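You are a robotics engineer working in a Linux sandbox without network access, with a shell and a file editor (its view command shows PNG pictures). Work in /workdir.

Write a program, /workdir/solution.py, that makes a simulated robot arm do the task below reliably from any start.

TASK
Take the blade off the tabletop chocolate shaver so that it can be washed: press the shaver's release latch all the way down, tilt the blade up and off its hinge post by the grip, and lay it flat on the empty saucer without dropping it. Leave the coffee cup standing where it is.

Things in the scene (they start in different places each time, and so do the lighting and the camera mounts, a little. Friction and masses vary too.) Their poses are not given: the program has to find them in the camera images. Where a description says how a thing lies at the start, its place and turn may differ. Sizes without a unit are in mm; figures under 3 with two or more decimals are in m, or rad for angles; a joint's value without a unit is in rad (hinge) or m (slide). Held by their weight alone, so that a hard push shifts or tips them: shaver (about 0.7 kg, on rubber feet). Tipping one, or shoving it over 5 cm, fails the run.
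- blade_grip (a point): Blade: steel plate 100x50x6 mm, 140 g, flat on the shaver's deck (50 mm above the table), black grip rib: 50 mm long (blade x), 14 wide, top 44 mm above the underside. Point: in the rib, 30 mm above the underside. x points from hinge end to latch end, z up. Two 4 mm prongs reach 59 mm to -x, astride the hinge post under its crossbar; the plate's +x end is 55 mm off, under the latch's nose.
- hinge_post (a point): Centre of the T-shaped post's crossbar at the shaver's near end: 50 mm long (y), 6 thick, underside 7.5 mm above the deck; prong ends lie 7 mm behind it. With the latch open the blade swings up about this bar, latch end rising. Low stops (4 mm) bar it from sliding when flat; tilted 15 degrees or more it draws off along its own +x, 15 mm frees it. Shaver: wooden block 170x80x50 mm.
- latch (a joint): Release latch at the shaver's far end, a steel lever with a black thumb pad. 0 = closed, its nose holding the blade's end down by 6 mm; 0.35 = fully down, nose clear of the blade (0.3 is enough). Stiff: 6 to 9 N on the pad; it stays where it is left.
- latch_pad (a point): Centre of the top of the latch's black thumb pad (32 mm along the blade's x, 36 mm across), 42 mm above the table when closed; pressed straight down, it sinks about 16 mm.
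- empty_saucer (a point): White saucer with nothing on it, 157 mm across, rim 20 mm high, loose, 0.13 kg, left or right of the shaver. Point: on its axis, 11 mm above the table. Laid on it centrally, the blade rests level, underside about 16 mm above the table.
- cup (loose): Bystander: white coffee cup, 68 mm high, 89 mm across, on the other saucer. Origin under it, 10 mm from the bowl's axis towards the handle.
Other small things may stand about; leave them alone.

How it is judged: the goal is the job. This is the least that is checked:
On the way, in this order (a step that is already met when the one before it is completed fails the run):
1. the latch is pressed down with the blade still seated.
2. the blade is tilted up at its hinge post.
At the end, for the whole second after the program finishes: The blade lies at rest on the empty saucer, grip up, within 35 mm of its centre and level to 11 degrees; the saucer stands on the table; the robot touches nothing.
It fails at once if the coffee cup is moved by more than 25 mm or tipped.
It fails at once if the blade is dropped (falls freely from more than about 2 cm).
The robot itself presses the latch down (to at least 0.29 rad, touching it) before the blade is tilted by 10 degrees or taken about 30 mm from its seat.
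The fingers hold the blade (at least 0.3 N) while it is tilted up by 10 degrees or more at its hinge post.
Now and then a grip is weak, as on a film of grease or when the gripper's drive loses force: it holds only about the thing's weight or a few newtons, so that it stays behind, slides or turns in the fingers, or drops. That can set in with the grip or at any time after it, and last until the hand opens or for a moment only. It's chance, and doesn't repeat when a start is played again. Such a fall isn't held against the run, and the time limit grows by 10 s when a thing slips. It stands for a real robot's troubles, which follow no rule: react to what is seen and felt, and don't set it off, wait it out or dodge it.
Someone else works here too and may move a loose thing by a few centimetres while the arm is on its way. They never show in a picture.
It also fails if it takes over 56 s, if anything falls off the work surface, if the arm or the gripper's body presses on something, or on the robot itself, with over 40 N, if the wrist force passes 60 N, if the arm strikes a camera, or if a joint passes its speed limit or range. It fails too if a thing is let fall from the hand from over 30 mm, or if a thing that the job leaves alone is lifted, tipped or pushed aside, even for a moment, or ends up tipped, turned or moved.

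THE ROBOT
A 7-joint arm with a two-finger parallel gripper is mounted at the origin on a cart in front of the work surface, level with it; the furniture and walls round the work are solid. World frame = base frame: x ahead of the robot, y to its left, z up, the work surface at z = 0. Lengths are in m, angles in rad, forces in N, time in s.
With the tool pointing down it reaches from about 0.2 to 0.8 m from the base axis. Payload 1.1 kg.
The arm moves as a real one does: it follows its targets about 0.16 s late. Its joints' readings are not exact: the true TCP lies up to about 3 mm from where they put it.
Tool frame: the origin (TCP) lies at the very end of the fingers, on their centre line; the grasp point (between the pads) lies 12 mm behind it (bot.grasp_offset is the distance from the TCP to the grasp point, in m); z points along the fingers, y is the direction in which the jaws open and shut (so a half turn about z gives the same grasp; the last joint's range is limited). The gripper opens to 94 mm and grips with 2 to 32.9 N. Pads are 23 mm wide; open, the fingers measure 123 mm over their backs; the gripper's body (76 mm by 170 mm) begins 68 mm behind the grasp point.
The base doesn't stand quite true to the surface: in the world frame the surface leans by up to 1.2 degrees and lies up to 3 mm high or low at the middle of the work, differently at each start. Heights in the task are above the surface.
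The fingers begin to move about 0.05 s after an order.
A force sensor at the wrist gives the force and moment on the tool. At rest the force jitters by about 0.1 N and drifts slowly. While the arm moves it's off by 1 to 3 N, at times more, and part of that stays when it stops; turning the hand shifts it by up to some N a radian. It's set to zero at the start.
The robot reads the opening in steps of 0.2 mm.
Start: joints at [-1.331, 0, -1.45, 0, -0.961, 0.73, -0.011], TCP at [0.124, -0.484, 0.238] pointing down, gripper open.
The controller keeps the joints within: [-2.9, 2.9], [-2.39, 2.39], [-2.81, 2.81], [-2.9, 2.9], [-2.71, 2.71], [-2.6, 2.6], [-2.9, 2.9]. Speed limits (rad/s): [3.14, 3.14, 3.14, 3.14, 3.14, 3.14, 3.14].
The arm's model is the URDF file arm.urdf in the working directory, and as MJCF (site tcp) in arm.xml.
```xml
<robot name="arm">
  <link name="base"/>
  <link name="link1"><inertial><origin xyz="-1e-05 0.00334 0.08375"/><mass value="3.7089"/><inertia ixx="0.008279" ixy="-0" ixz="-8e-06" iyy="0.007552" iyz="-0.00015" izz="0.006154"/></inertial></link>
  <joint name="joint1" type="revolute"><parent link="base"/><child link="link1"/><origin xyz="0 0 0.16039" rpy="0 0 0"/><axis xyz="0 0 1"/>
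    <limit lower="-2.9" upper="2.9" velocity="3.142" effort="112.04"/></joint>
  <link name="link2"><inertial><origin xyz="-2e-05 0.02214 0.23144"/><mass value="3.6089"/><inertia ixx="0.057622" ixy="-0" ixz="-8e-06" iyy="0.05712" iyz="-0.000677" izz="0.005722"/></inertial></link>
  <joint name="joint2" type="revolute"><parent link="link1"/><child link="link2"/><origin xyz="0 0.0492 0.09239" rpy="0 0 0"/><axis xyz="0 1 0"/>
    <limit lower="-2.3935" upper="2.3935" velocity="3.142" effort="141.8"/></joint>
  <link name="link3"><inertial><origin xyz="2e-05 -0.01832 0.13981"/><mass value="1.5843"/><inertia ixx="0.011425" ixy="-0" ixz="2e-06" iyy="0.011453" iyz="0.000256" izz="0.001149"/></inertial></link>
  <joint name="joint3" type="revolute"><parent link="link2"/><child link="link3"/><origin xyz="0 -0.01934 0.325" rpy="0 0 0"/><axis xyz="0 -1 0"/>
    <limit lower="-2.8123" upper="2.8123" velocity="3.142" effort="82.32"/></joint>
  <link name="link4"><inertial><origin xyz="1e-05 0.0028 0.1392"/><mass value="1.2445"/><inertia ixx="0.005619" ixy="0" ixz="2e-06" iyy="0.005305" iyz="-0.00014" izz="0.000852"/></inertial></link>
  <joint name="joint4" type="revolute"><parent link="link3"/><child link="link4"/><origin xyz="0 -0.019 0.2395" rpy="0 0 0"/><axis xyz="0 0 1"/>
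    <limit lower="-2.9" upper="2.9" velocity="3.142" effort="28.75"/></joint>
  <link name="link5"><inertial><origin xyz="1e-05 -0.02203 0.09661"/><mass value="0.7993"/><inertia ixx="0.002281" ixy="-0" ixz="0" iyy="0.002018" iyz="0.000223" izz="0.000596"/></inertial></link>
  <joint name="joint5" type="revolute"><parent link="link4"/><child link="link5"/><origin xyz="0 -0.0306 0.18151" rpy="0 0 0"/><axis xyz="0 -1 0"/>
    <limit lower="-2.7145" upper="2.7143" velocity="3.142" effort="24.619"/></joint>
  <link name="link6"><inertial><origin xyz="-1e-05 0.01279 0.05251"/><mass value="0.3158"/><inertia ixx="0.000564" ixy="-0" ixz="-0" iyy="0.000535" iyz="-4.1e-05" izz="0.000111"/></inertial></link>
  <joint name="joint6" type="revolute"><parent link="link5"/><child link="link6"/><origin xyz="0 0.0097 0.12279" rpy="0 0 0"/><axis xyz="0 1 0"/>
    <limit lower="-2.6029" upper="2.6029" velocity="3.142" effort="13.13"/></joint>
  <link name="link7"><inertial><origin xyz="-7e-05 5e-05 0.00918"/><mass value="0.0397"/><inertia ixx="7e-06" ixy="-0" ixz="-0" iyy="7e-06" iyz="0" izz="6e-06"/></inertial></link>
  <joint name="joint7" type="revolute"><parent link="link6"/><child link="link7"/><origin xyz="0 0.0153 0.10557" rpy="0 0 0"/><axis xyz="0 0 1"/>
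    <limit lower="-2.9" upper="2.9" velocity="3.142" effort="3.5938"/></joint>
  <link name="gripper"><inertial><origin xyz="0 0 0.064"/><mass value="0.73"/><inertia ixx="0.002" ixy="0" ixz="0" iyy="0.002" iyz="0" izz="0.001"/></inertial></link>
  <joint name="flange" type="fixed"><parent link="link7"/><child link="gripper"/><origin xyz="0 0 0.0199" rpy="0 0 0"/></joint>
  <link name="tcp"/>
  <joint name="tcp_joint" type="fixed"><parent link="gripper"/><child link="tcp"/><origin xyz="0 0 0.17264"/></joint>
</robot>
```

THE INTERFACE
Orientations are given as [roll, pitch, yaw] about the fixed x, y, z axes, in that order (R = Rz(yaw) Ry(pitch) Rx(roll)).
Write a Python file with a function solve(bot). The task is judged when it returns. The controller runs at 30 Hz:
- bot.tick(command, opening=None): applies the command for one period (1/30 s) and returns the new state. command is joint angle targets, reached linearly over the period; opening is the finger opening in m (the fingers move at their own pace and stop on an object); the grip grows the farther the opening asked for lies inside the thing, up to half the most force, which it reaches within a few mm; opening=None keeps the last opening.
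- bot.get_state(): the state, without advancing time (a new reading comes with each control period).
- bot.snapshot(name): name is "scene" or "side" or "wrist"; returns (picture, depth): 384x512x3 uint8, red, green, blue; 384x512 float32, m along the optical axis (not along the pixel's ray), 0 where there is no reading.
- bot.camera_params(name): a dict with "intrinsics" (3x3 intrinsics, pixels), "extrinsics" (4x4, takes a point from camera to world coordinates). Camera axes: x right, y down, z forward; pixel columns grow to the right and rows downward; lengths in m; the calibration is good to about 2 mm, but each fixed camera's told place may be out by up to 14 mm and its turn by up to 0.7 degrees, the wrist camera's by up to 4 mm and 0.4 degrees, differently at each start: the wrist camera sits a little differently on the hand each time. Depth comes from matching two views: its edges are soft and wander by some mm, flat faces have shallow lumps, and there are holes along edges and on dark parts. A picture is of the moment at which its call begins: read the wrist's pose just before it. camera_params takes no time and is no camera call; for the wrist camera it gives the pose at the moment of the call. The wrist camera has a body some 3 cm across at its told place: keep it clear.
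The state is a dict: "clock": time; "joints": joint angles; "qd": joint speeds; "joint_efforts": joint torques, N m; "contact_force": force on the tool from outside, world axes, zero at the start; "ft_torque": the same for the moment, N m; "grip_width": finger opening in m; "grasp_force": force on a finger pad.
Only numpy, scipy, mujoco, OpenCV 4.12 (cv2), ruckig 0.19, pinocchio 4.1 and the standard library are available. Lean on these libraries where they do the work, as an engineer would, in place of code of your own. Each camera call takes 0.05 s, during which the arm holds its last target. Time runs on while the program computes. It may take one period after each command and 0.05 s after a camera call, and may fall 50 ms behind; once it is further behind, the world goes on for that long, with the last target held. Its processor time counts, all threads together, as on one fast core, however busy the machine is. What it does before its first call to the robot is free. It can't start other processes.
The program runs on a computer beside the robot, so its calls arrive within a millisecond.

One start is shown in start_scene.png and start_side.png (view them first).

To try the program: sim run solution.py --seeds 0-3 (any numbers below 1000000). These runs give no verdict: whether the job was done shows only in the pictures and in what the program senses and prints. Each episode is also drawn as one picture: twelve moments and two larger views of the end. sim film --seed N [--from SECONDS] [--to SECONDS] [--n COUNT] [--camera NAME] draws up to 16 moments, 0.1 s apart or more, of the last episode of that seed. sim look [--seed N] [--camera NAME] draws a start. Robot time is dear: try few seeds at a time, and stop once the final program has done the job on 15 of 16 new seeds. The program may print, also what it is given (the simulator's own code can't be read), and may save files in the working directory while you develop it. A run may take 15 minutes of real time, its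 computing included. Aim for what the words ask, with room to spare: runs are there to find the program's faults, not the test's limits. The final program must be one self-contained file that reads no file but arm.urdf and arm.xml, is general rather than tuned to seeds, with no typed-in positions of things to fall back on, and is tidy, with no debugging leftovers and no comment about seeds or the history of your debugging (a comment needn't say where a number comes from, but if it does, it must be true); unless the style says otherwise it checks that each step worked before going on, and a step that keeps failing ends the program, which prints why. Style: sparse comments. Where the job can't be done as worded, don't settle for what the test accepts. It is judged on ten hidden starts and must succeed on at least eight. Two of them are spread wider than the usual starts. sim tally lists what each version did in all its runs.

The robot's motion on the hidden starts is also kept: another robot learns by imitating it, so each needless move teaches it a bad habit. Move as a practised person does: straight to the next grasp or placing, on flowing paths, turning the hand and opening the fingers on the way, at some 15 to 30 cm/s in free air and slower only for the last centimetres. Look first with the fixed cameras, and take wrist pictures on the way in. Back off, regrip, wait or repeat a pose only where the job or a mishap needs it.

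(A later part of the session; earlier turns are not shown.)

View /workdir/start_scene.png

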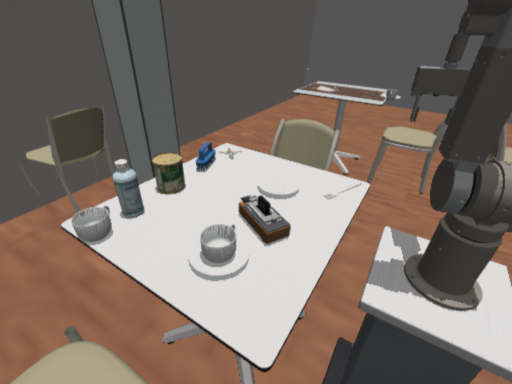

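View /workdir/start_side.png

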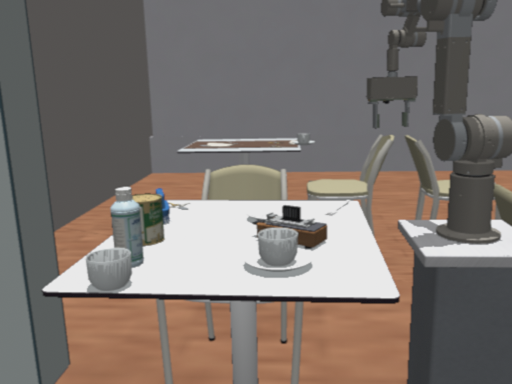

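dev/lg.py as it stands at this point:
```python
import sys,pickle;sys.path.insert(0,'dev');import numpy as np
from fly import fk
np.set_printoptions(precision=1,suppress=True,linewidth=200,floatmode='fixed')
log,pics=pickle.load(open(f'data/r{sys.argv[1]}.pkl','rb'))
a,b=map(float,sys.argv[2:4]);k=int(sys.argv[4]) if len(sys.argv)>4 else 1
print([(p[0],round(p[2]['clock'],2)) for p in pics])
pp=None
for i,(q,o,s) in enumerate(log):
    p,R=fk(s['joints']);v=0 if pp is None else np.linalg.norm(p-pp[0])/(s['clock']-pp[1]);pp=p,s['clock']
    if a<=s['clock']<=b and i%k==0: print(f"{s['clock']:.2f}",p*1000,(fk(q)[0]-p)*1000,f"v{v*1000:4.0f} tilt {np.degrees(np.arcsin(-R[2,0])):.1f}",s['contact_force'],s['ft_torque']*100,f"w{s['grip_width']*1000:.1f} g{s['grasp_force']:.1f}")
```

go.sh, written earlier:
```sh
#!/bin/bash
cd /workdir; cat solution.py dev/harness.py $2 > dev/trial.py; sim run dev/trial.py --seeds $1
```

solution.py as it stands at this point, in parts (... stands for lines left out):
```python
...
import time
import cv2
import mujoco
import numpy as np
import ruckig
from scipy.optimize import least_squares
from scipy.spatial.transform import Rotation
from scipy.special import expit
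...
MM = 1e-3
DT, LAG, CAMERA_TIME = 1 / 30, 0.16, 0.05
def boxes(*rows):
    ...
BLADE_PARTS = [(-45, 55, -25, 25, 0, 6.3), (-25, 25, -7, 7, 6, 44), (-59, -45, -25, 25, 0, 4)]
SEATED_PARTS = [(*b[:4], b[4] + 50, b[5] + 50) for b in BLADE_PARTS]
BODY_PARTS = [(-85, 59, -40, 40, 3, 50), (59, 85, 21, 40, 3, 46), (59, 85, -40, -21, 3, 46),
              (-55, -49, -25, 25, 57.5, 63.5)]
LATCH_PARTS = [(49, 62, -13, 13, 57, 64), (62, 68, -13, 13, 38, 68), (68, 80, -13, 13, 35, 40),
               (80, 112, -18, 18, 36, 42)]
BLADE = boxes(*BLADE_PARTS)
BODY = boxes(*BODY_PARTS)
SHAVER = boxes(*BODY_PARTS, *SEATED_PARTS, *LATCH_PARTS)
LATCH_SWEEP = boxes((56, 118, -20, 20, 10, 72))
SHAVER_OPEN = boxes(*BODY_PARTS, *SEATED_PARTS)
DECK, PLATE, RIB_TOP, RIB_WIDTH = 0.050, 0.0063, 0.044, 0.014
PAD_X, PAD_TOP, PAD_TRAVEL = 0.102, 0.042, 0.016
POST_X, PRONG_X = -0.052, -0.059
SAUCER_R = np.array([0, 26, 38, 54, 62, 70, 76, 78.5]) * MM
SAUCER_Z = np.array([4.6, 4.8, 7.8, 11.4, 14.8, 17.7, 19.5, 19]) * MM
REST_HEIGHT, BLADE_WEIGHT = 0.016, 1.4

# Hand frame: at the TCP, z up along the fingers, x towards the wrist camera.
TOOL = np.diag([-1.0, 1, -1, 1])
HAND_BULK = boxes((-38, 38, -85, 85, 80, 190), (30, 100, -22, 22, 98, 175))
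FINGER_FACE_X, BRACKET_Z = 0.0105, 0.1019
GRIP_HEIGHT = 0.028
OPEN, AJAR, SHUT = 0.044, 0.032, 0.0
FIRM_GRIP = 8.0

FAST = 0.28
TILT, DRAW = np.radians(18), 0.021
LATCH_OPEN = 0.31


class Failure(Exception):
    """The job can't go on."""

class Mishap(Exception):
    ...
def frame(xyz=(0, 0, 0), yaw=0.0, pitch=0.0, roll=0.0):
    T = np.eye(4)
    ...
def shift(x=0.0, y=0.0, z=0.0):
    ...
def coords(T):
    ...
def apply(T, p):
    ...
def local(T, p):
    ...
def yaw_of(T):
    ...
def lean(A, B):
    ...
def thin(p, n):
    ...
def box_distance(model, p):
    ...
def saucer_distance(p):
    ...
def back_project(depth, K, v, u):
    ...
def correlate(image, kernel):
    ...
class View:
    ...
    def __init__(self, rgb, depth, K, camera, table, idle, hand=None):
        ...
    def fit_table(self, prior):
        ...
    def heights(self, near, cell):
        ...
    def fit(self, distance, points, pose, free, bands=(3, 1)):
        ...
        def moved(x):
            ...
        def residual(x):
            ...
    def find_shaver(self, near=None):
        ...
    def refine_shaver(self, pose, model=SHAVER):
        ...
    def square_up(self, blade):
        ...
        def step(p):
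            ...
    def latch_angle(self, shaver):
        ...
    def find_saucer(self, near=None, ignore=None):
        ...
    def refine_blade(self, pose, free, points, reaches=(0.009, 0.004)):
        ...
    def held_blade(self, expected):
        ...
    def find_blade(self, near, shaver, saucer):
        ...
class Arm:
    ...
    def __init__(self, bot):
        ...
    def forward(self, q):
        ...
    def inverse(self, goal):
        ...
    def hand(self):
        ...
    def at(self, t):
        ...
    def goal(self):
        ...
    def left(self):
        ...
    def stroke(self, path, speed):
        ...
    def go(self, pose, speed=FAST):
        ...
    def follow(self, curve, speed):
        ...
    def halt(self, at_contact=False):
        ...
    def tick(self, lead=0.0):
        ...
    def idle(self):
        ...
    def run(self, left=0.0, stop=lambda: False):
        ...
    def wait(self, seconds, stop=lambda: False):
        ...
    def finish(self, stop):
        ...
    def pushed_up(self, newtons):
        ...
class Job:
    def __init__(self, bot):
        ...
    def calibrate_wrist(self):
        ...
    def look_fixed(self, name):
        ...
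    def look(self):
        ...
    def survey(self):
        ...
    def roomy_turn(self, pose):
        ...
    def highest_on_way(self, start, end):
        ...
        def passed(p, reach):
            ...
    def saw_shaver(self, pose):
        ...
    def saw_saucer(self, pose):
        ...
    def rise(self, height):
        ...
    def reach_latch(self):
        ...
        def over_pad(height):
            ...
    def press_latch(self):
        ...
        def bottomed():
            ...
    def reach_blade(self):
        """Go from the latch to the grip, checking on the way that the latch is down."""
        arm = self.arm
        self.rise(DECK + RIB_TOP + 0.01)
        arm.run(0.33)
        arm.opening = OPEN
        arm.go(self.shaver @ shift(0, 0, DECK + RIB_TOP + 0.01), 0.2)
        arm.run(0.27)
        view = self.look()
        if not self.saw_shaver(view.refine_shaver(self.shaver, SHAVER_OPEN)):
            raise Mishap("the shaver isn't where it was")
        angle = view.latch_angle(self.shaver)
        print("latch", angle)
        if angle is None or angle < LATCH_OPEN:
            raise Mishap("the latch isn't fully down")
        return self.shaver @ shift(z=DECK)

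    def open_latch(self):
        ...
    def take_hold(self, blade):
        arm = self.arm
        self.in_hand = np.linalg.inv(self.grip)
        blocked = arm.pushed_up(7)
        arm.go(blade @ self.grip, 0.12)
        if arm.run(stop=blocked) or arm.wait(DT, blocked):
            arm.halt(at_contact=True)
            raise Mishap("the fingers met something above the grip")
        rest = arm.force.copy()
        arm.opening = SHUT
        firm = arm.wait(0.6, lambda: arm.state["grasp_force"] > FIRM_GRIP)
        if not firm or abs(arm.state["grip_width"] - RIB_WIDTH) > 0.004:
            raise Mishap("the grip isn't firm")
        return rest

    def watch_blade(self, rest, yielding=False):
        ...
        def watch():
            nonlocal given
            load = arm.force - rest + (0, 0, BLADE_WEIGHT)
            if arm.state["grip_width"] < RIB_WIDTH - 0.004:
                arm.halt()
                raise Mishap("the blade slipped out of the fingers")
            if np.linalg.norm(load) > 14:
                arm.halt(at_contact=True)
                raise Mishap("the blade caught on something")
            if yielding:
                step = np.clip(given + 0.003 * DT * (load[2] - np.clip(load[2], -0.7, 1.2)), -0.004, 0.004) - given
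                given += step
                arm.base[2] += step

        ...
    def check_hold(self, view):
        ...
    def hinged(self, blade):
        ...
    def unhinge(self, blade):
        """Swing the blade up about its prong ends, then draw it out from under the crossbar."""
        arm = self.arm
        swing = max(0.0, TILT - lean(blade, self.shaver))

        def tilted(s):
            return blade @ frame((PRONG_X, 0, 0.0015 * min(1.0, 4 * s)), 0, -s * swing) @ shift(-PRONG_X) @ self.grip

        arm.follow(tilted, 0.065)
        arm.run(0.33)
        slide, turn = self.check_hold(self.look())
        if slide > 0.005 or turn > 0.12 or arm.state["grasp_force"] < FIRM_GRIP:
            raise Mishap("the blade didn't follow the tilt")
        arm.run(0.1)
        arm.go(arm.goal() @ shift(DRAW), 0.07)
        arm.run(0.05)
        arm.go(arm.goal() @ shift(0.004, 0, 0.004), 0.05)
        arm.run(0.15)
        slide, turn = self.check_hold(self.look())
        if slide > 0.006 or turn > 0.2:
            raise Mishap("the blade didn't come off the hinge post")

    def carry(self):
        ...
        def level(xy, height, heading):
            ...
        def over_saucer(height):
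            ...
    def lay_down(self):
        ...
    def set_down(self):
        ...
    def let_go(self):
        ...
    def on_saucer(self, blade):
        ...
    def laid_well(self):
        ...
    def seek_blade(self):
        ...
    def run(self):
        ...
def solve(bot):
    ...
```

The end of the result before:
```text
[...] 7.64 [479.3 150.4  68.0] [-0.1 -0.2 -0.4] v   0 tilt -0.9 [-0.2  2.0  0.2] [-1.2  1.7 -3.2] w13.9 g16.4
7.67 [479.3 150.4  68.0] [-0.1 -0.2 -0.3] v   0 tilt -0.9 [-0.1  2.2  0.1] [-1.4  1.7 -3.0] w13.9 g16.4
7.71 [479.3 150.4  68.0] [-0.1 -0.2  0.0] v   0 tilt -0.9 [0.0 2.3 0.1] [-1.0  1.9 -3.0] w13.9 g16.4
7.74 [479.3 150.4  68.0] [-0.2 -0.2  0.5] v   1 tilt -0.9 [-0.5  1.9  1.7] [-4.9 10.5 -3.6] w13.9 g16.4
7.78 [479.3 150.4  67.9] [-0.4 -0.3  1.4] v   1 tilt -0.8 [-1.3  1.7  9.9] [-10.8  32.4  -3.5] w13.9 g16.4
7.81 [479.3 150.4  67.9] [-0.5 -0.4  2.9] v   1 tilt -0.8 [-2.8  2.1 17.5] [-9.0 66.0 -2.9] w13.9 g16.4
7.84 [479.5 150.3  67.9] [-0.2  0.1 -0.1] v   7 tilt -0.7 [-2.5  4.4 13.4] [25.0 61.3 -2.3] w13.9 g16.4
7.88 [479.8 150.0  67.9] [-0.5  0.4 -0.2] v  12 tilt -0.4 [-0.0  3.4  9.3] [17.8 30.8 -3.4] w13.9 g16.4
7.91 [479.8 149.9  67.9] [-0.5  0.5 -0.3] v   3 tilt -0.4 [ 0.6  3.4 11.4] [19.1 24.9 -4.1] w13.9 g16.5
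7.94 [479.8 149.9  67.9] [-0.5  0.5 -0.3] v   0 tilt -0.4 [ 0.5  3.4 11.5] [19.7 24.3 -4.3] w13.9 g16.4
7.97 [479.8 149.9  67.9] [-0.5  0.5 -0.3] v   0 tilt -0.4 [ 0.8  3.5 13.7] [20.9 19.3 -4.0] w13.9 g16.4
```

```bash
cd /workdir; python dev/lg.py 175177 10.9 13.3 2;  python dev/lg.py 175177 15.7 16.3; python dev/lg.py 175177 19.5 20.6 2; python dev/lg.py 180691 12.2 12.8
```

```text
[('wrist', 0.0), ('scene', 0.05), ('wrist', 2.88), ('wrist', 3.52), ('wrist', 6.34), ('wrist', 9.39), ('wrist', 12.01), ('wrist', 14.16), ('wrist', 17.88), ('wrist', 20.51), ('wrist', 22.73), ('wrist', 26.41)]
10.94 [593.3  65.5  66.9] [ 0.4  0.2 -0.9] v  21 tilt 0.8 [-0.4 -0.3 -0.4] [-1.8  2.3 -0.0] w32.0 g0.0
11.01 [593.7  65.5  66.6] [-0.1  0.1 -0.6] v   6 tilt 0.9 [-0.2  0.2 -0.3] [-1.1  2.2 -0.5] w27.6 g0.0
11.07 [594.0  65.5  66.5] [-0.3  0.1 -0.5] v   3 tilt 0.9 [-0.4 -0.1 -0.5] [-1.1  2.0 -0.6] w16.4 g0.0
11.14 [594.0  65.5  66.6] [-0.3  0.1 -0.6] v   0 tilt 0.9 [-0.2 -0.3  0.5] [-8.4  3.0 -0.7] w13.9 g16.4
11.21 [594.0  65.5  66.5] [-0.4  0.1  0.0] v   0 tilt 1.0 [-0.5 -0.2  1.3] [-12.0   8.9  -0.8] w13.9 g16.4
11.28 [594.1  65.6  66.4] [-0.7  0.1  1.7] v   2 tilt 1.0 [-2.6  0.2 11.6] [-9.9 39.4 -1.3] w13.9 g16.4
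11.34 [593.9  65.5  64.0] [-0.9  0.1  7.0] v  42 tilt 1.2 [0.1 0.4 0.0] [ 1.8 -2.4 -0.6] w14.0 g4.9
11.41 [592.4  65.4  63.0] [ 0.1  0.3 10.0] v  21 tilt 1.6 [-0.1  0.3 -1.2] [-3.9  0.7  0.5] w14.0 g4.3
11.47 [591.7  65.1  65.1] [0.4 0.6 9.5] v  41 tilt 2.5 [-0.9  0.8 -1.3] [3.8 4.5 0.7] w14.0 g4.3
11.54 [591.8  63.4  68.5] [-0.3  2.3  7.3] v  59 tilt 3.8 [-0.7 -0.1 -0.4] [-2.7  4.7 -0.4] w14.0 g4.3
11.61 [592.0  63.1  71.4] [-0.9  2.6  5.7] v  39 tilt 5.1 [-0.0  1.0 -0.6] [13.3  3.6  5.8] w14.0 g4.3
11.68 [591.6  63.1  73.2] [-1.1  2.7  5.1] v  26 tilt 6.4 [-0.4  0.6 -0.6] [18.1  4.1  6.2] w14.0 g4.3
11.74 [591.0  63.1  74.6] [-1.1  2.7  5.0] v  21 tilt 7.6 [-0.0  1.5 -1.0] [18.4  5.4  7.0] w14.0 g4.3
11.81 [590.5  63.1  75.8] [-1.2  2.7  5.0] v  21 tilt 8.9 [-0.7  1.2 -1.3] [18.1  6.9  8.0] w14.0 g4.3
11.88 [589.9  63.1  77.1] [-1.2  2.7  4.9] v  20 tilt 10.1 [ 0.1  1.1 -0.7] [18.2  7.2  7.0] w14.0 g4.3
11.94 [589.3  63.1  78.3] [-1.3  2.8  4.8] v  20 tilt 11.4 [-0.1  1.4 -0.7] [18.3  9.4  7.6] w14.0 g4.3
12.01 [588.7  63.2  79.5] [-1.6  2.8  5.2] v  20 tilt 12.6 [-0.1  0.9 -1.1] [18.9 11.1  8.3] w14.0 g4.3
12.12 [587.4  63.2  81.6] [-1.2  2.9  4.6] v  23 tilt 14.8 [-0.3  1.1 -0.6] [18.6 12.9  8.6] w14.0 g4.3
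12.19 [586.9  63.2  82.7] [-0.7  2.9  3.3] v  18 tilt 15.9 [-0.2  0.7 -0.3] [16.2 13.1  9.5] w14.0 g4.3
12.26 [585.9  63.2  83.6] [0.5 2.8 1.4] v  19 tilt 16.7 [-0.3  0.8 -0.2] [14.9 16.6  8.2] w14.0 g4.3
12.32 [585.7  63.5  84.3] [ 1.3  2.5 -1.3] v   9 tilt 17.0 [-0.6  0.1 -0.6] [ 2.4 23.5  2.6] w14.0 g4.3
12.39 [585.5  63.8  84.1] [ 2.2  2.2 -3.5] v   8 tilt 16.9 [-0.2  0.5  0.2] [ 2.6 11.8  1.6] w14.0 g4.3
12.46 [585.1  63.6  83.0] [ 3.1  2.4 -4.4] v  17 tilt 16.2 [-0.9  0.1 -0.3] [ 5.7 20.8  2.0] w14.0 g4.3
12.53 [586.4  63.8  81.6] [ 2.0  2.2 -3.7] v  33 tilt 15.3 [-0.8 -0.8  0.4] [-6.7 17.5 -3.0] w14.0 g4.3
12.59 [587.7  65.3  79.8] [ 0.8  0.7 -2.0] v  42 tilt 14.6 [-0.6  0.0 -0.5] [-1.8 14.5 -0.7] w14.0 g4.3
12.66 [588.2  66.7  78.3] [ 0.3 -0.7 -0.5] v  27 tilt 14.1 [-0.4 -0.3 -0.0] [-2.4 13.6 -1.2] w14.0 g4.3
12.72 [588.3  67.3  77.6] [ 0.2 -1.3  0.2] v  10 tilt 13.8 [-0.5 -0.3  0.0] [-4.4 14.4 -1.0] w14.0 g4.3
12.79 [588.3  67.6  77.5] [ 0.2 -1.7  0.3] v   5 tilt 13.7 [-0.5 -0.3 -0.2] [-2.0 15.1 -1.0] w14.0 g4.3
12.86 [588.3  67.9  77.6] [ 0.2 -1.9  0.1] v   5 tilt 13.7 [-0.6 -0.1 -0.4] [-0.6 15.0  0.5] w18.4 g0.0
12.93 [588.4  68.1  77.8] [ 0.1 -2.1  0.2] v   4 tilt 13.7 [-0.6 -0.1 -0.6] [-0.7 14.7  0.5] w29.6 g0.0
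12.99 [588.5  68.2  78.0] [-0.0 -2.2  1.7] v   3 tilt 13.7 [-0.5  0.0 -0.5] [-0.3 15.1  0.2] w40.1 g0.0
13.06 [588.3  68.1  78.2] [ 0.1 -2.1  6.2] v   6 tilt 13.6 [-0.6 -0.1 -0.6] [ 0.2 14.7  0.5] w43.1 g0.0
13.12 [587.8  67.4  78.7] [ 0.6 -1.4 13.8] v  18 tilt 13.4 [-0.8 -0.4 -0.2] [-0.7 14.6  0.7] w43.8 g0.0
13.19 [586.9  66.6  80.5] [ 1.6 -0.7 23.3] v  42 tilt 13.1 [-0.4 -0.2 -1.5] [-0.6 15.7 -0.2] w44.0 g0.0
13.26 [586.4  66.2  86.9] [ 2.1 -0.2 29.9] v 117 tilt 13.0 [-1.3 -0.7 -1.9] [-1.3 16.0  1.1] w44.0 g0.0
[('wrist', 0.0), ('scene', 0.05), ('wrist', 2.88), ('wrist', 3.52), ('wrist', 6.34), ('wrist', 9.39), ('wrist', 12.01), ('wrist', 14.16), ('wrist', 17.88), ('wrist', 20.51), ('wrist', 22.73), ('wrist', 26.41)]
15.71 [593.9  67.2  66.9] [ 0.2  0.6 -0.9] v  20 tilt 0.8 [-0.0 -0.2 -0.6] [-1.6  2.2  0.1] w32.0 g0.0
15.74 [594.1  67.2  66.6] [ 0.0  0.6 -0.7] v  10 tilt 0.8 [ 0.1  0.1 -0.5] [-1.6  1.8 -0.1] w31.2 g0.0
15.78 [594.2  67.3  66.5] [-0.1  0.6 -0.6] v   6 tilt 0.8 [-0.1  0.1 -0.3] [-1.9  2.1  0.3] w27.6 g0.0
15.81 [594.4  67.3  66.5] [-0.3  0.6 -0.6] v   4 tilt 0.8 [-0.2 -0.1 -0.1] [-1.6  2.1  0.2] w22.3 g0.0
15.84 [594.5  67.3  66.5] [-0.4  0.6 -0.5] v   3 tilt 0.9 [-0.2 -0.1 -0.2] [-1.5  1.2  0.0] w16.4 g0.0
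15.88 [594.5  67.3  66.5] [-0.4  0.5 -0.6] v   2 tilt 0.9 [-0.3 -0.3  0.3] [-6.7  3.6 -0.4] w13.9 g16.4
15.91 [594.5  67.3  66.5] [-0.4  0.5 -0.6] v   0 tilt 0.9 [-0.1 -0.3  0.6] [-12.7   3.6   0.2] w13.9 g16.4
15.94 [594.5  67.3  66.5] [-0.4  0.5 -0.4] v   0 tilt 0.9 [-0.3 -0.5  0.7] [-13.5   3.5   0.1] w13.9 g16.4
15.97 [594.5  67.3  66.5] [-0.5  0.5 -0.0] v   0 tilt 0.9 [-0.2 -0.4  0.9] [-13.6   4.3  -0.3] w13.9 g16.4
16.01 [594.5  67.3  66.5] [-0.6  0.5  0.6] v   2 tilt 0.9 [-0.7  0.0  3.6] [-13.0  16.8  -0.8] w13.9 g16.5
16.04 [594.6  67.4  66.4] [-0.8  0.5  1.6] v   2 tilt 0.9 [-2.5  0.0 11.8] [-13.6  39.3  -0.9] w13.9 g16.5
16.07 [594.6  67.4  66.4] [-1.0  0.5  3.3] v   1 tilt 1.0 [-3.8  0.3 16.6] [-13.8  68.8  -1.7] w13.9 g16.5
16.11 [594.7  67.4  66.4] [-0.1  0.0 -0.1] v   3 tilt 1.1 [-3.1 -0.0 12.4] [-16.9  66.2  -1.8] w13.9 g16.5
16.14 [594.7  67.4  66.4] [-0.1  0.0 -0.2] v   2 tilt 1.3 [-1.5 -0.2  9.8] [-17.3  30.4  -1.9] w13.9 g16.5
16.18 [594.7  67.4  66.4] [-0.2  0.0 -0.6] v   1 tilt 1.4 [-1.3 -0.1 11.7] [-14.5  40.3  -1.7] w13.9 g16.5
16.21 [594.8  67.4  66.4] [-0.2  0.0 -0.9] v   0 tilt 1.4 [-1.7 -0.1 11.9] [-14.5  42.5  -2.0] w13.9 g16.5
16.24 [594.7  67.4  66.4] [-0.1  0.1 -1.0] v   0 tilt 1.4 [-0.1  0.2 10.7] [-13.3  18.7  -2.1] w13.9 g16.5
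16.27 [594.7  67.4  66.3] [-0.1  0.0 -1.0] v   1 tilt 1.3 [-0.9  0.1 14.8] [-11.9  24.5  -1.9] w13.9 g16.5
[('wrist', 0.0), ('scene', 0.05), ('wrist', 2.88), ('wrist', 3.52), ('wrist', 6.34), ('wrist', 9.39), ('wrist', 12.01), ('wrist', 14.16), ('wrist', 17.88), ('wrist', 20.51), ('wrist', 22.73), ('wrist', 26.41)]
19.54 [594.6  67.9  66.7] [-0.3  0.0 -0.6] v   4 tilt 0.8 [-0.2 -0.0 -0.3] [-1.1  1.7 -0.1] w22.3 g0.0
19.61 [594.8  67.9  66.6] [-0.4 -0.0 -0.6] v   2 tilt 0.9 [-0.7 -0.5  0.9] [-9.1  3.4  0.3] w13.9 g16.4
19.68 [594.8  67.9  66.6] [-0.4 -0.0 -0.3] v   0 tilt 0.9 [-0.4  0.1  1.1] [-0.9  4.5  0.7] w13.9 g16.4
19.74 [594.8  67.9  66.6] [-0.6 -0.0  0.7] v   0 tilt 0.9 [-1.1 -0.1  4.9] [-2.8 20.1  1.2] w13.9 g16.4
19.81 [595.0  67.9  65.5] [-1.1  0.0  4.6] v  32 tilt 1.0 [ 0.3 -0.5  0.8] [-3.2  0.8 -0.6] w13.9 g11.2
19.88 [593.9  67.8  63.4] [-0.5  0.1  9.1] v  34 tilt 1.2 [0.6 0.3 0.1] [-2.4 -4.7  1.2] w13.9 g9.2
19.94 [592.6  67.7  64.1] [ 0.4  0.3 10.3] v  27 tilt 1.9 [-0.8 -0.0 -1.1] [-2.4  3.2  0.6] w13.9 g9.1
20.01 [592.3  66.5  67.0] [0.2 1.5 8.7] v  57 tilt 3.1 [-0.6  0.6 -1.1] [ 0.5  4.6 -1.0] w13.9 g9.1
20.07 [592.6  64.9  70.4] [-0.6  3.2  6.6] v  51 tilt 4.4 [-0.3  0.2 -1.2] [-3.6  5.4 -0.4] w13.9 g9.1
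20.14 [592.4  64.5  72.7] [-1.0  3.5  5.5] v  31 tilt 5.7 [-0.5 -0.1 -1.5] [-1.9  6.2  0.2] w13.9 g9.1
20.21 [591.9  64.5  74.2] [-1.0  3.6  5.1] v  23 tilt 6.9 [-0.6  0.0 -1.1] [-2.1  7.4 -0.0] w13.9 g9.1
20.27 [591.4  64.5  75.5] [-1.1  3.6  5.1] v  20 tilt 8.1 [-0.3  0.3 -1.2] [-1.1  6.6  0.6] w13.9 g9.1
20.34 [590.8  64.5  76.7] [-1.2  3.6  5.0] v  20 tilt 9.4 [-0.3  0.2 -1.1] [-1.3  8.6 -0.4] w13.9 g9.1
20.41 [590.3  64.6  77.9] [-1.2  3.6  5.0] v  20 tilt 10.6 [-0.1  0.1 -1.2] [0.1 8.5 0.9] w13.9 g9.1
20.48 [589.7  64.6  79.1] [-1.3  3.6  4.9] v  20 tilt 11.9 [ 0.0 -0.1 -1.1] [0.3 9.9 0.6] w13.9 g9.1
20.59 [588.6  64.6  81.2] [-1.4  3.7  4.8] v  21 tilt 14.1 [ 0.3  0.3 -1.1] [ 1.8 10.7  0.3] w13.9 g9.1
[('wrist', 0.0), ('scene', 0.05), ('wrist', 2.82), ('wrist', 3.5), ('wrist', 6.48), ('wrist', 8.47), ('wrist', 10.62), ('wrist', 14.37), ('wrist', 18.08), ('wrist', 21.73), ('wrist', 25.38)]
12.20 [611.6  51.4  72.0] [ 0.2  0.3 -0.6] v   9 tilt -0.1 [-1.7 -0.8  0.0] [-3.5  7.9 -1.2] w31.2 g0.0
12.23 [611.7  51.4  71.9] [ 0.1  0.3 -0.6] v   5 tilt -0.1 [-2.1 -0.5  0.0] [-3.9  9.4 -1.5] w27.6 g0.0
12.27 [612.0  51.4  71.9] [-0.2  0.2 -0.6] v   9 tilt -0.0 [-2.2 -0.9 -0.0] [-3.7  7.9 -1.9] w22.3 g0.0
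12.30 [612.2  51.4  71.9] [-0.4  0.2 -0.6] v   6 tilt -0.0 [-2.0 -0.4  0.3] [-23.3   8.1  -2.1] w16.4 g1.1
12.33 [612.4  51.2  72.0] [-0.6  0.4 -0.6] v   8 tilt 0.0 [-0.7 -2.7  0.2] [-48.4  -2.3  -7.1] w13.9 g16.4
12.37 [612.4  51.2  71.9] [-0.6  0.5 -0.6] v   2 tilt 0.0 [-1.9 -2.9 -0.6] [-39.3  12.1  -3.2] w13.9 g16.4
12.40 [612.4  51.2  71.9] [-0.6  0.5 -0.4] v   1 tilt 0.0 [-2.3 -2.6  0.1] [-41.3  12.0  -5.0] w13.9 g16.4
12.43 [612.4  51.2  71.9] [-0.6  0.5 -0.1] v   0 tilt 0.0 [-2.3 -2.6  0.3] [-44.2  11.7  -5.5] w13.9 g16.4
12.47 [612.4  51.2  71.9] [-0.7  0.5  0.5] v   2 tilt 0.0 [-2.6 -3.0  4.7] [-45.4  21.4  -5.4] w13.9 g16.4
12.50 [612.4  51.2  71.8] [-0.9  0.5  1.5] v   2 tilt 0.0 [-3.6 -3.3 12.8] [-44.8  46.6  -5.3] w13.9 g16.4
12.53 [612.4  51.2  71.8] [-1.1  0.5  3.3] v   1 tilt 0.1 [-5.2 -2.9 17.7] [-43.7  77.1  -9.2] w13.9 g16.4
12.57 [612.5  51.2  71.8] [-0.0 -0.0 -0.0] v   2 tilt 0.2 [-5.2 -2.8 14.4] [-42.2  83.7  -8.5] w13.9 g16.4
12.60 [612.5  51.2  71.8] [-0.1 -0.0 -0.1] v   1 tilt 0.5 [-2.4 -3.2 10.2] [-47.2  44.2 -16.4] w13.9 g16.4
12.63 [612.5  51.2  71.8] [-0.1 -0.0 -0.3] v   1 tilt 0.5 [-2.2 -3.2 12.4] [-49.6  34.9 -18.1] w13.9 g16.4
12.67 [612.5  51.2  71.8] [-0.0 -0.0 -0.5] v   0 tilt 0.5 [-2.2 -3.5 11.9] [-48.7  32.5 -17.2] w13.9 g16.4
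12.70 [612.5  51.2  71.8] [-0.0 -0.1 -0.6] v   1 tilt 0.5 [-1.2 -3.2 12.5] [-47.9  18.7 -17.8] w13.9 g16.4
12.73 [612.5  51.1  71.8] [ 0.0  0.0 -0.7] v   2 tilt 0.4 [-2.0 -1.3 12.1] [ -9.1  21.6 -14.4] w13.9 g16.4
12.77 [612.5  51.1  71.8] [ 0.0 -0.0 -0.7] v   1 tilt 0.3 [-2.1 -2.0 13.1] [-29.0  21.1 -14.1] w13.9 g16.4
12.80 [612.5  51.1  71.8] [ 0.0 -0.0 -0.7] v   0 tilt 0.2 [-2.7 -1.4 13.6] [-27.8  26.2 -12.9] w13.9 g16.4
```

```bash
cd /workdir; cat > dev/ident.py <<'E'
import numpy as np,pickle,time
def solve(bot):
    q=bot.get_state()['joints'].copy();q1=np.array([0.,.15,-1.3,0,-.96,.73,0]);L=[]
    for i in range(60):
        s=(i+1)/60;s=s**3*(10-15*s+6*s*s);bot.tick(q+(q1-q)*s)
    q=q1.copy()
    def hold(n):
        for i in range(n): L.append((q.copy(),0,bot.tick(q)))
    hold(10)
    for v,n in((.03,36),(-.03,36),(.1,24),(-.1,24),(.25,20),(-.25,20)):
        w=np.convolve(np.ones(n),np.ones(5)/5)
        for x in w: q+=v*x/30*np.array([1,-1,-1,1,1,-1,1]);hold(1)
        hold(14)
    pickle.dump((L,[]),open(f'/workdir/data/i{time.time():.3f}.pkl','wb'))
E
sim run dev/ident.py --seeds 0-1 | head -5; cat > dev/id3.py <<'E'
import sys,pickle,cv2,mujoco,glob;import numpy as np
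I=np.full((7*220,1900,3),255,np.uint8)
for n,f in enumerate(sorted(glob.glob('data/i*.pkl'))):
  log,_=pickle.load(open(f,'rb'))
  t=np.array([l[2]['clock'] for l in log]);t-=t[0];C=np.array([l[0] for l in log]);Q=np.array([l[2]['joints'] for l in log]);V=np.array([l[2]['qd'] for l in log]);E=np.array([l[2]['joint_efforts'] for l in log])
  m=mujoco.MjModel.from_xml_path('arm.xml');d=mujoco.MjData(m);G=[]
  for q in Q: d.qpos[:]=q;mujoco.mj_forward(m,d);G.append(d.qfrc_bias.copy())
  E-=np.array(G)
  for j in range(7):
    R=np.mean([np.interp(t-dl,t,C[:,j]) for dl in np.linspace(.10,.2,6)],0);e=R-Q[:,j]
    y0=j*220+110;cv2.line(I,(0,y0),(1900,y0),(0,0,0))
    for k in range(10): cv2.line(I,(k*200,y0-50),(k*200,y0+50),(200,200,200))
    for s,c in((e*10000,(0,0,255)),(np.gradient(R,t)*300,(255,200,200)),(V[:,j]*300,(255,0,0)),(E[:,j]/np.abs(E[:,j]).max()*100,(0,160,0))):
        cv2.polylines(I,[np.c_[t*200,y0-s].astype(np.int32)],False,c,1,cv2.LINE_AA)
    print(j,np.abs(E[:,j]).max())
cv2.imwrite('pics/o.png',I)
E
python dev/id3.py
```

View /workdir/pics/o.png

```text
seed 0: ran (12.57 s)
  peaks (forces smoothed over 0.04 s; joint_speed as a share of its limit): {'wrist_N': 1.3, 'joint_speed': 0.39}
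seed 1: ran (12.57 s)
  peaks (forces smoothed over 0.04 s; joint_speed as a share of its limit): {'wrist_N': 1.3, 'joint_speed': 0.39}
seed 0 drawn, picture: /workdir/pics/film_23_0.png
0 16.539917304905096
1 20.019262630512795
2 9.505115458351941
3 3.2188670365486223
4 2.129947550263729
5 1.2709843280710396
6 0.2438949552536791
0 16.72113961210859
1 19.87186255919861
2 9.527383314606915
3 3.208258549781721
4 2.159664763131641
5 1.2474562376016727
6 0.24264411225105953
```

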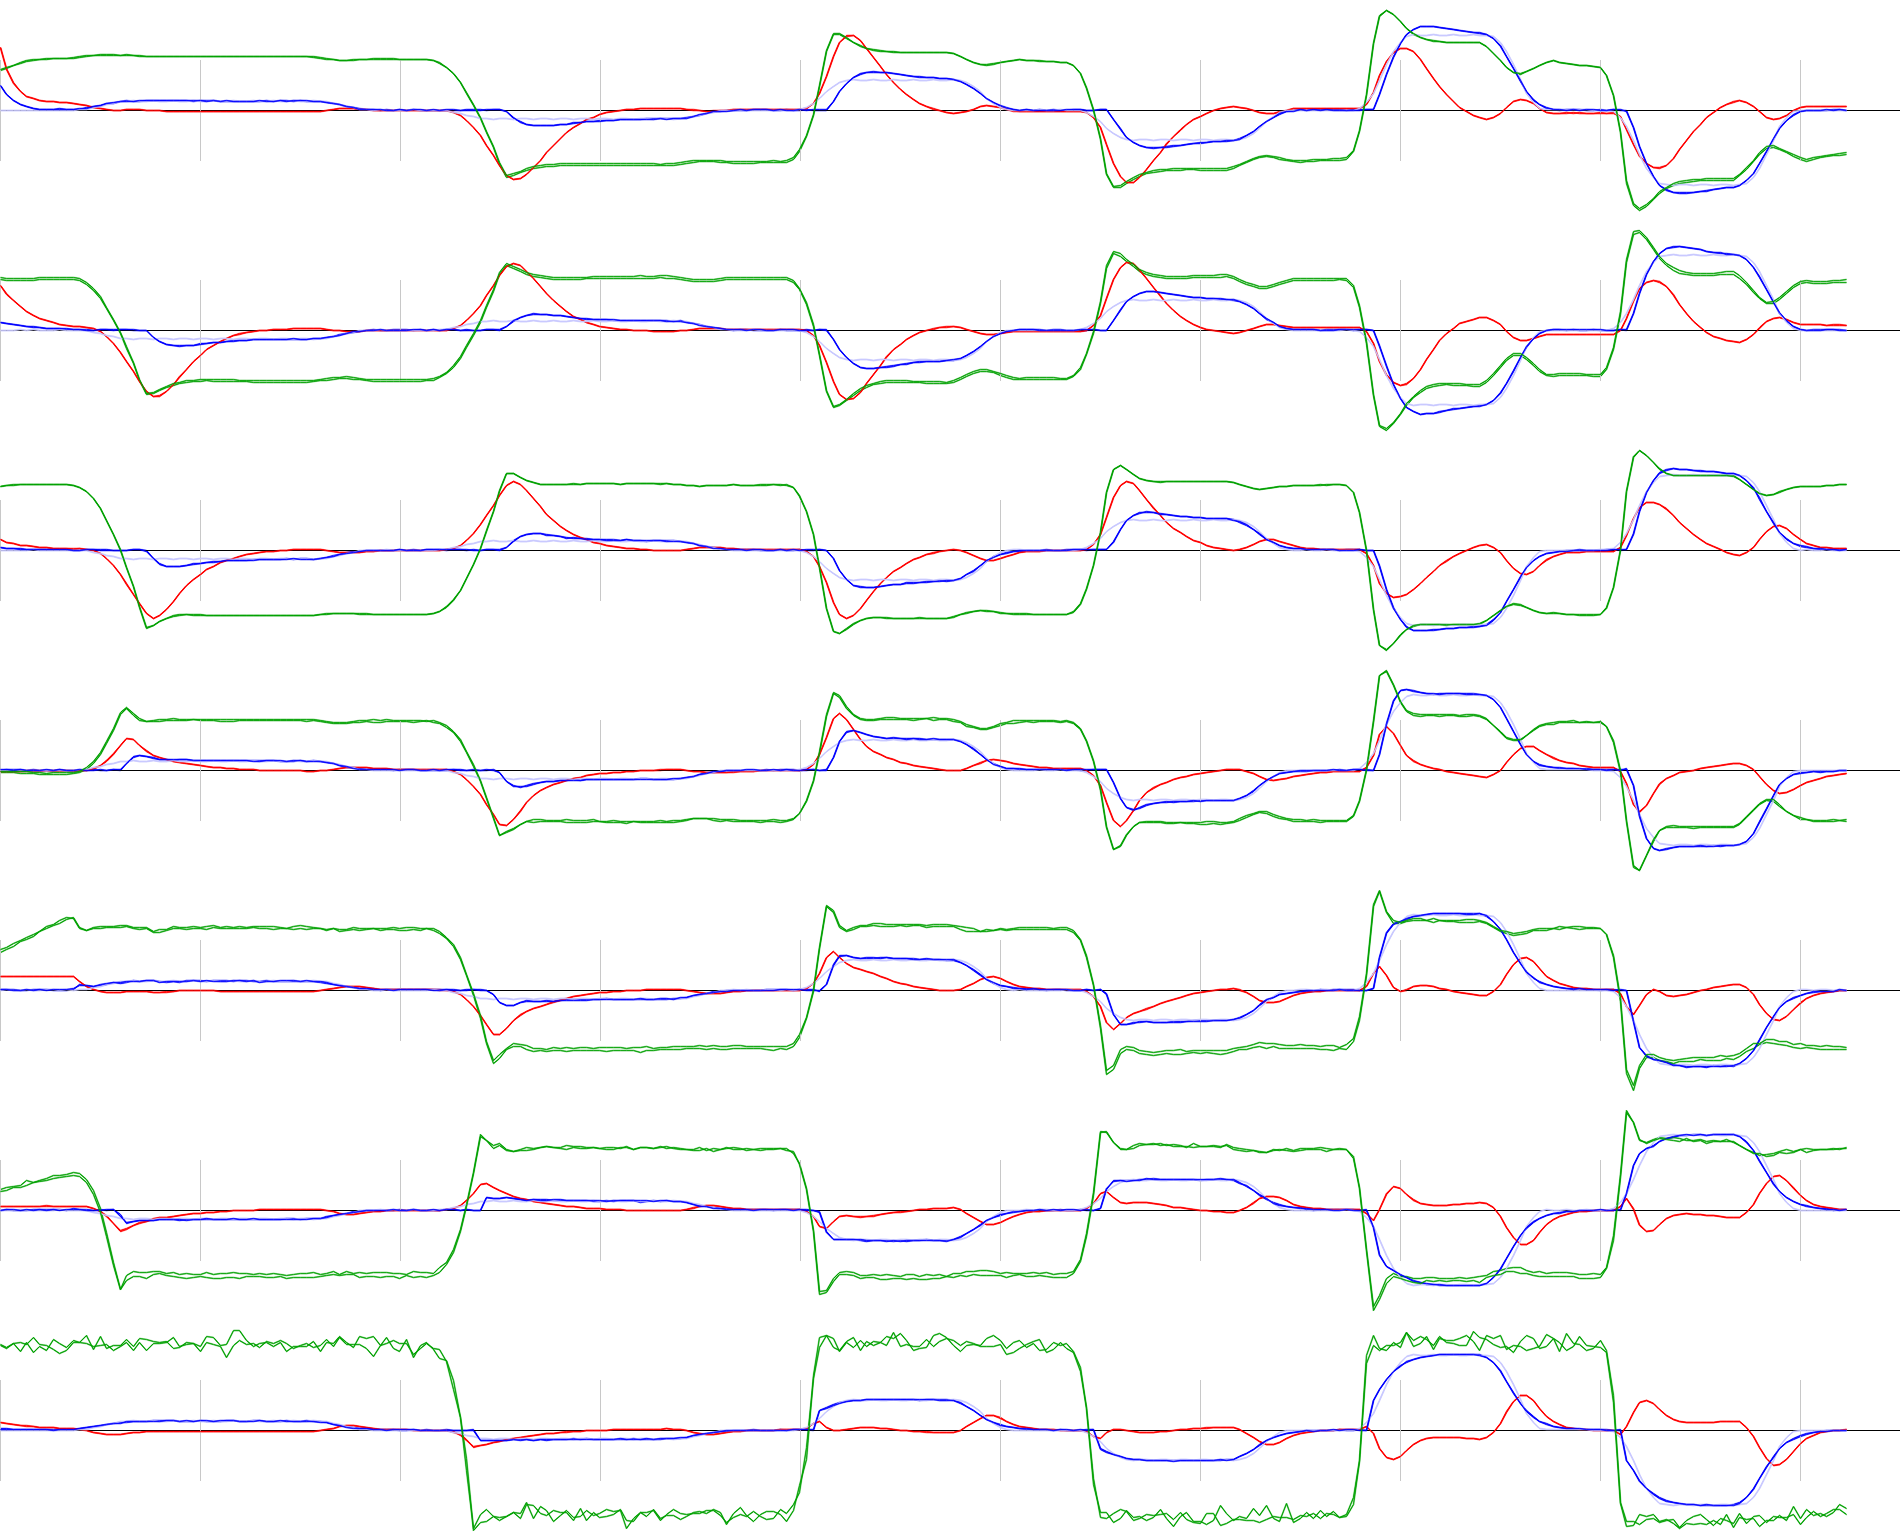

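```bash
cd /workdir; cat > dev/ed.py <<'E'
s=open('/workdir/solution.py').read()
def rep(a,b):
    global s
    assert s.count(a)==1,a
    s=s.replace(a,b)
def save(): open('/workdir/solution.py','w').write(s)
E
cat > dev/edit2.py <<'E'
from ed import *
rep("FIRM_GRIP = 8.0","FIRM_GRIP = 12.0")
rep("TILT, DRAW = np.radians(18), 0.021","TILT, RUN_UP, DRAW = np.radians(18), np.radians(4), 0.021")
rep("arm.go(self.shaver @ shift(0, 0, DECK + RIB_TOP + 0.01), 0.2)","arm.go(self.shaver @ frame((0, 0, DECK + RIB_TOP + 0.01), pitch=RUN_UP), 0.2)")
rep('''        arm.go(blade @ self.grip, 0.12)
        if arm.run(stop=blocked) or arm.wait(DT, blocked):
''','''        # Arriving already turning into the tilt spares the joints a sticky reversal under load.
        arm.go(blade @ self.grip @ frame(pitch=RUN_UP if self.hinged(blade) else 0.0), 0.12)
        if not arm.run(0.3, blocked):
            arm.go(blade @ self.grip, 0.12)
        if blocked() or arm.run(stop=blocked):
''')
rep('''            if yielding:
''','''            if yielding and arm.state["grasp_force"] < FIRM_GRIP:
                arm.halt()
                raise Mishap("the grip went weak")
            if yielding:
''')
rep('''turn > 0.12 or arm.state["grasp_force"] < FIRM_GRIP:''','turn > 0.12:')
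save()
E
python dev/edit2.py; dev/go.sh 0-2
```

```text
seed 0: ran (14.93 s, 0.1 s of it while the program computed)
  peaks (forces smoothed over 0.04 s; joint_speed as a share of its limit): {'wrist_N': 12.66, 'joint_speed': 0.3}
  printed:
    latch 0.35537806572145486
    held [-0.0004  0.     -0.0149 -0.      0.0111  0.    ] tilt 11.248802877673585
    held [-0.0004  0.     -0.0149  0.      0.0157  0.    ] tilt 16.969868676357198
    held [-0.0003 -0.     -0.0151  0.      0.0098 -0.    ] tilt 0.44370964707197946
    held [-0.0005 -0.     -0.0149 -0.      0.0144  0.    ] tilt 0.2819562792622319
    saucer [0.4779 0.2515 0.0067 0.     0.0026 0.0194]
    touch True
    final 0.01003022525204345 -0.0015955842510090748 0.015462240590396385 0.009992300331001201
    Done: the blade lies on the saucer.
    tag 180691
seed 1: ran (15.51 s, 0.07 s of it while the program computed)
  peaks (forces smoothed over 0.04 s; joint_speed as a share of its limit): {'wrist_N': 13.3, 'joint_speed': 0.26}
  printed:
    latch 0.3531719297977202
    held [ 0.0003 -0.     -0.015   0.      0.0086 -0.    ] tilt 11.426263505428782
    held [ 0.0004 -0.     -0.0149 -0.      0.0138  0.    ] tilt 17.25777323036633
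    held [ 0.0003 -0.     -0.0151  0.      0.0082  0.    ] tilt 0.3325123509076896
    held [ 0.0003 -0.     -0.015   0.      0.0134  0.    ] tilt 0.4535413998300983
    saucer [ 0.4219 -0.2329  0.0024  0.      0.0169  0.0011]
    touch True
    final 0.008902829992318579 0.003629623995425719 0.0158717419157872 0.015795330793188397
    Done: the blade lies on the saucer.
    tag 208619
seed 2: ran (15.13 s)
  peaks (forces smoothed over 0.04 s; joint_speed as a share of its limit): {'wrist_N': 13.62, 'joint_speed': 0.28}; upsets: ['saucer_empty was moved 19 mm at 10.8 s']
  printed:
    latch 0.35372772426034876
    held [ 0.0003 -0.     -0.0152  0.      0.0061 -0.    ] tilt 11.554672898377273
    held [ 0.0001 -0.     -0.015  -0.      0.0128  0.    ] tilt 17.234475970043658
    held [ 0.0001 -0.     -0.0152 -0.      0.0092  0.    ] tilt 0.1854318374408278
    held [ 0.     -0.     -0.0151  0.      0.0117  0.    ] tilt 0.3322669083556498
    saucer [ 0.6246  0.2961  0.0054  0.     -0.0008  0.0135]
    touch True
    final 0.009933821378109654 -0.0014605672096937728 0.01580804493808775 0.013142472887723914
    Done: the blade lies on the saucer.
    tag 171454
seed 0 drawn, picture: /workdir/pics/film_26_0.png
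seed 1 drawn, picture: /workdir/pics/film_26_1.png
seed 2 drawn, picture: /workdir/pics/film_26_2.png
3 run
```

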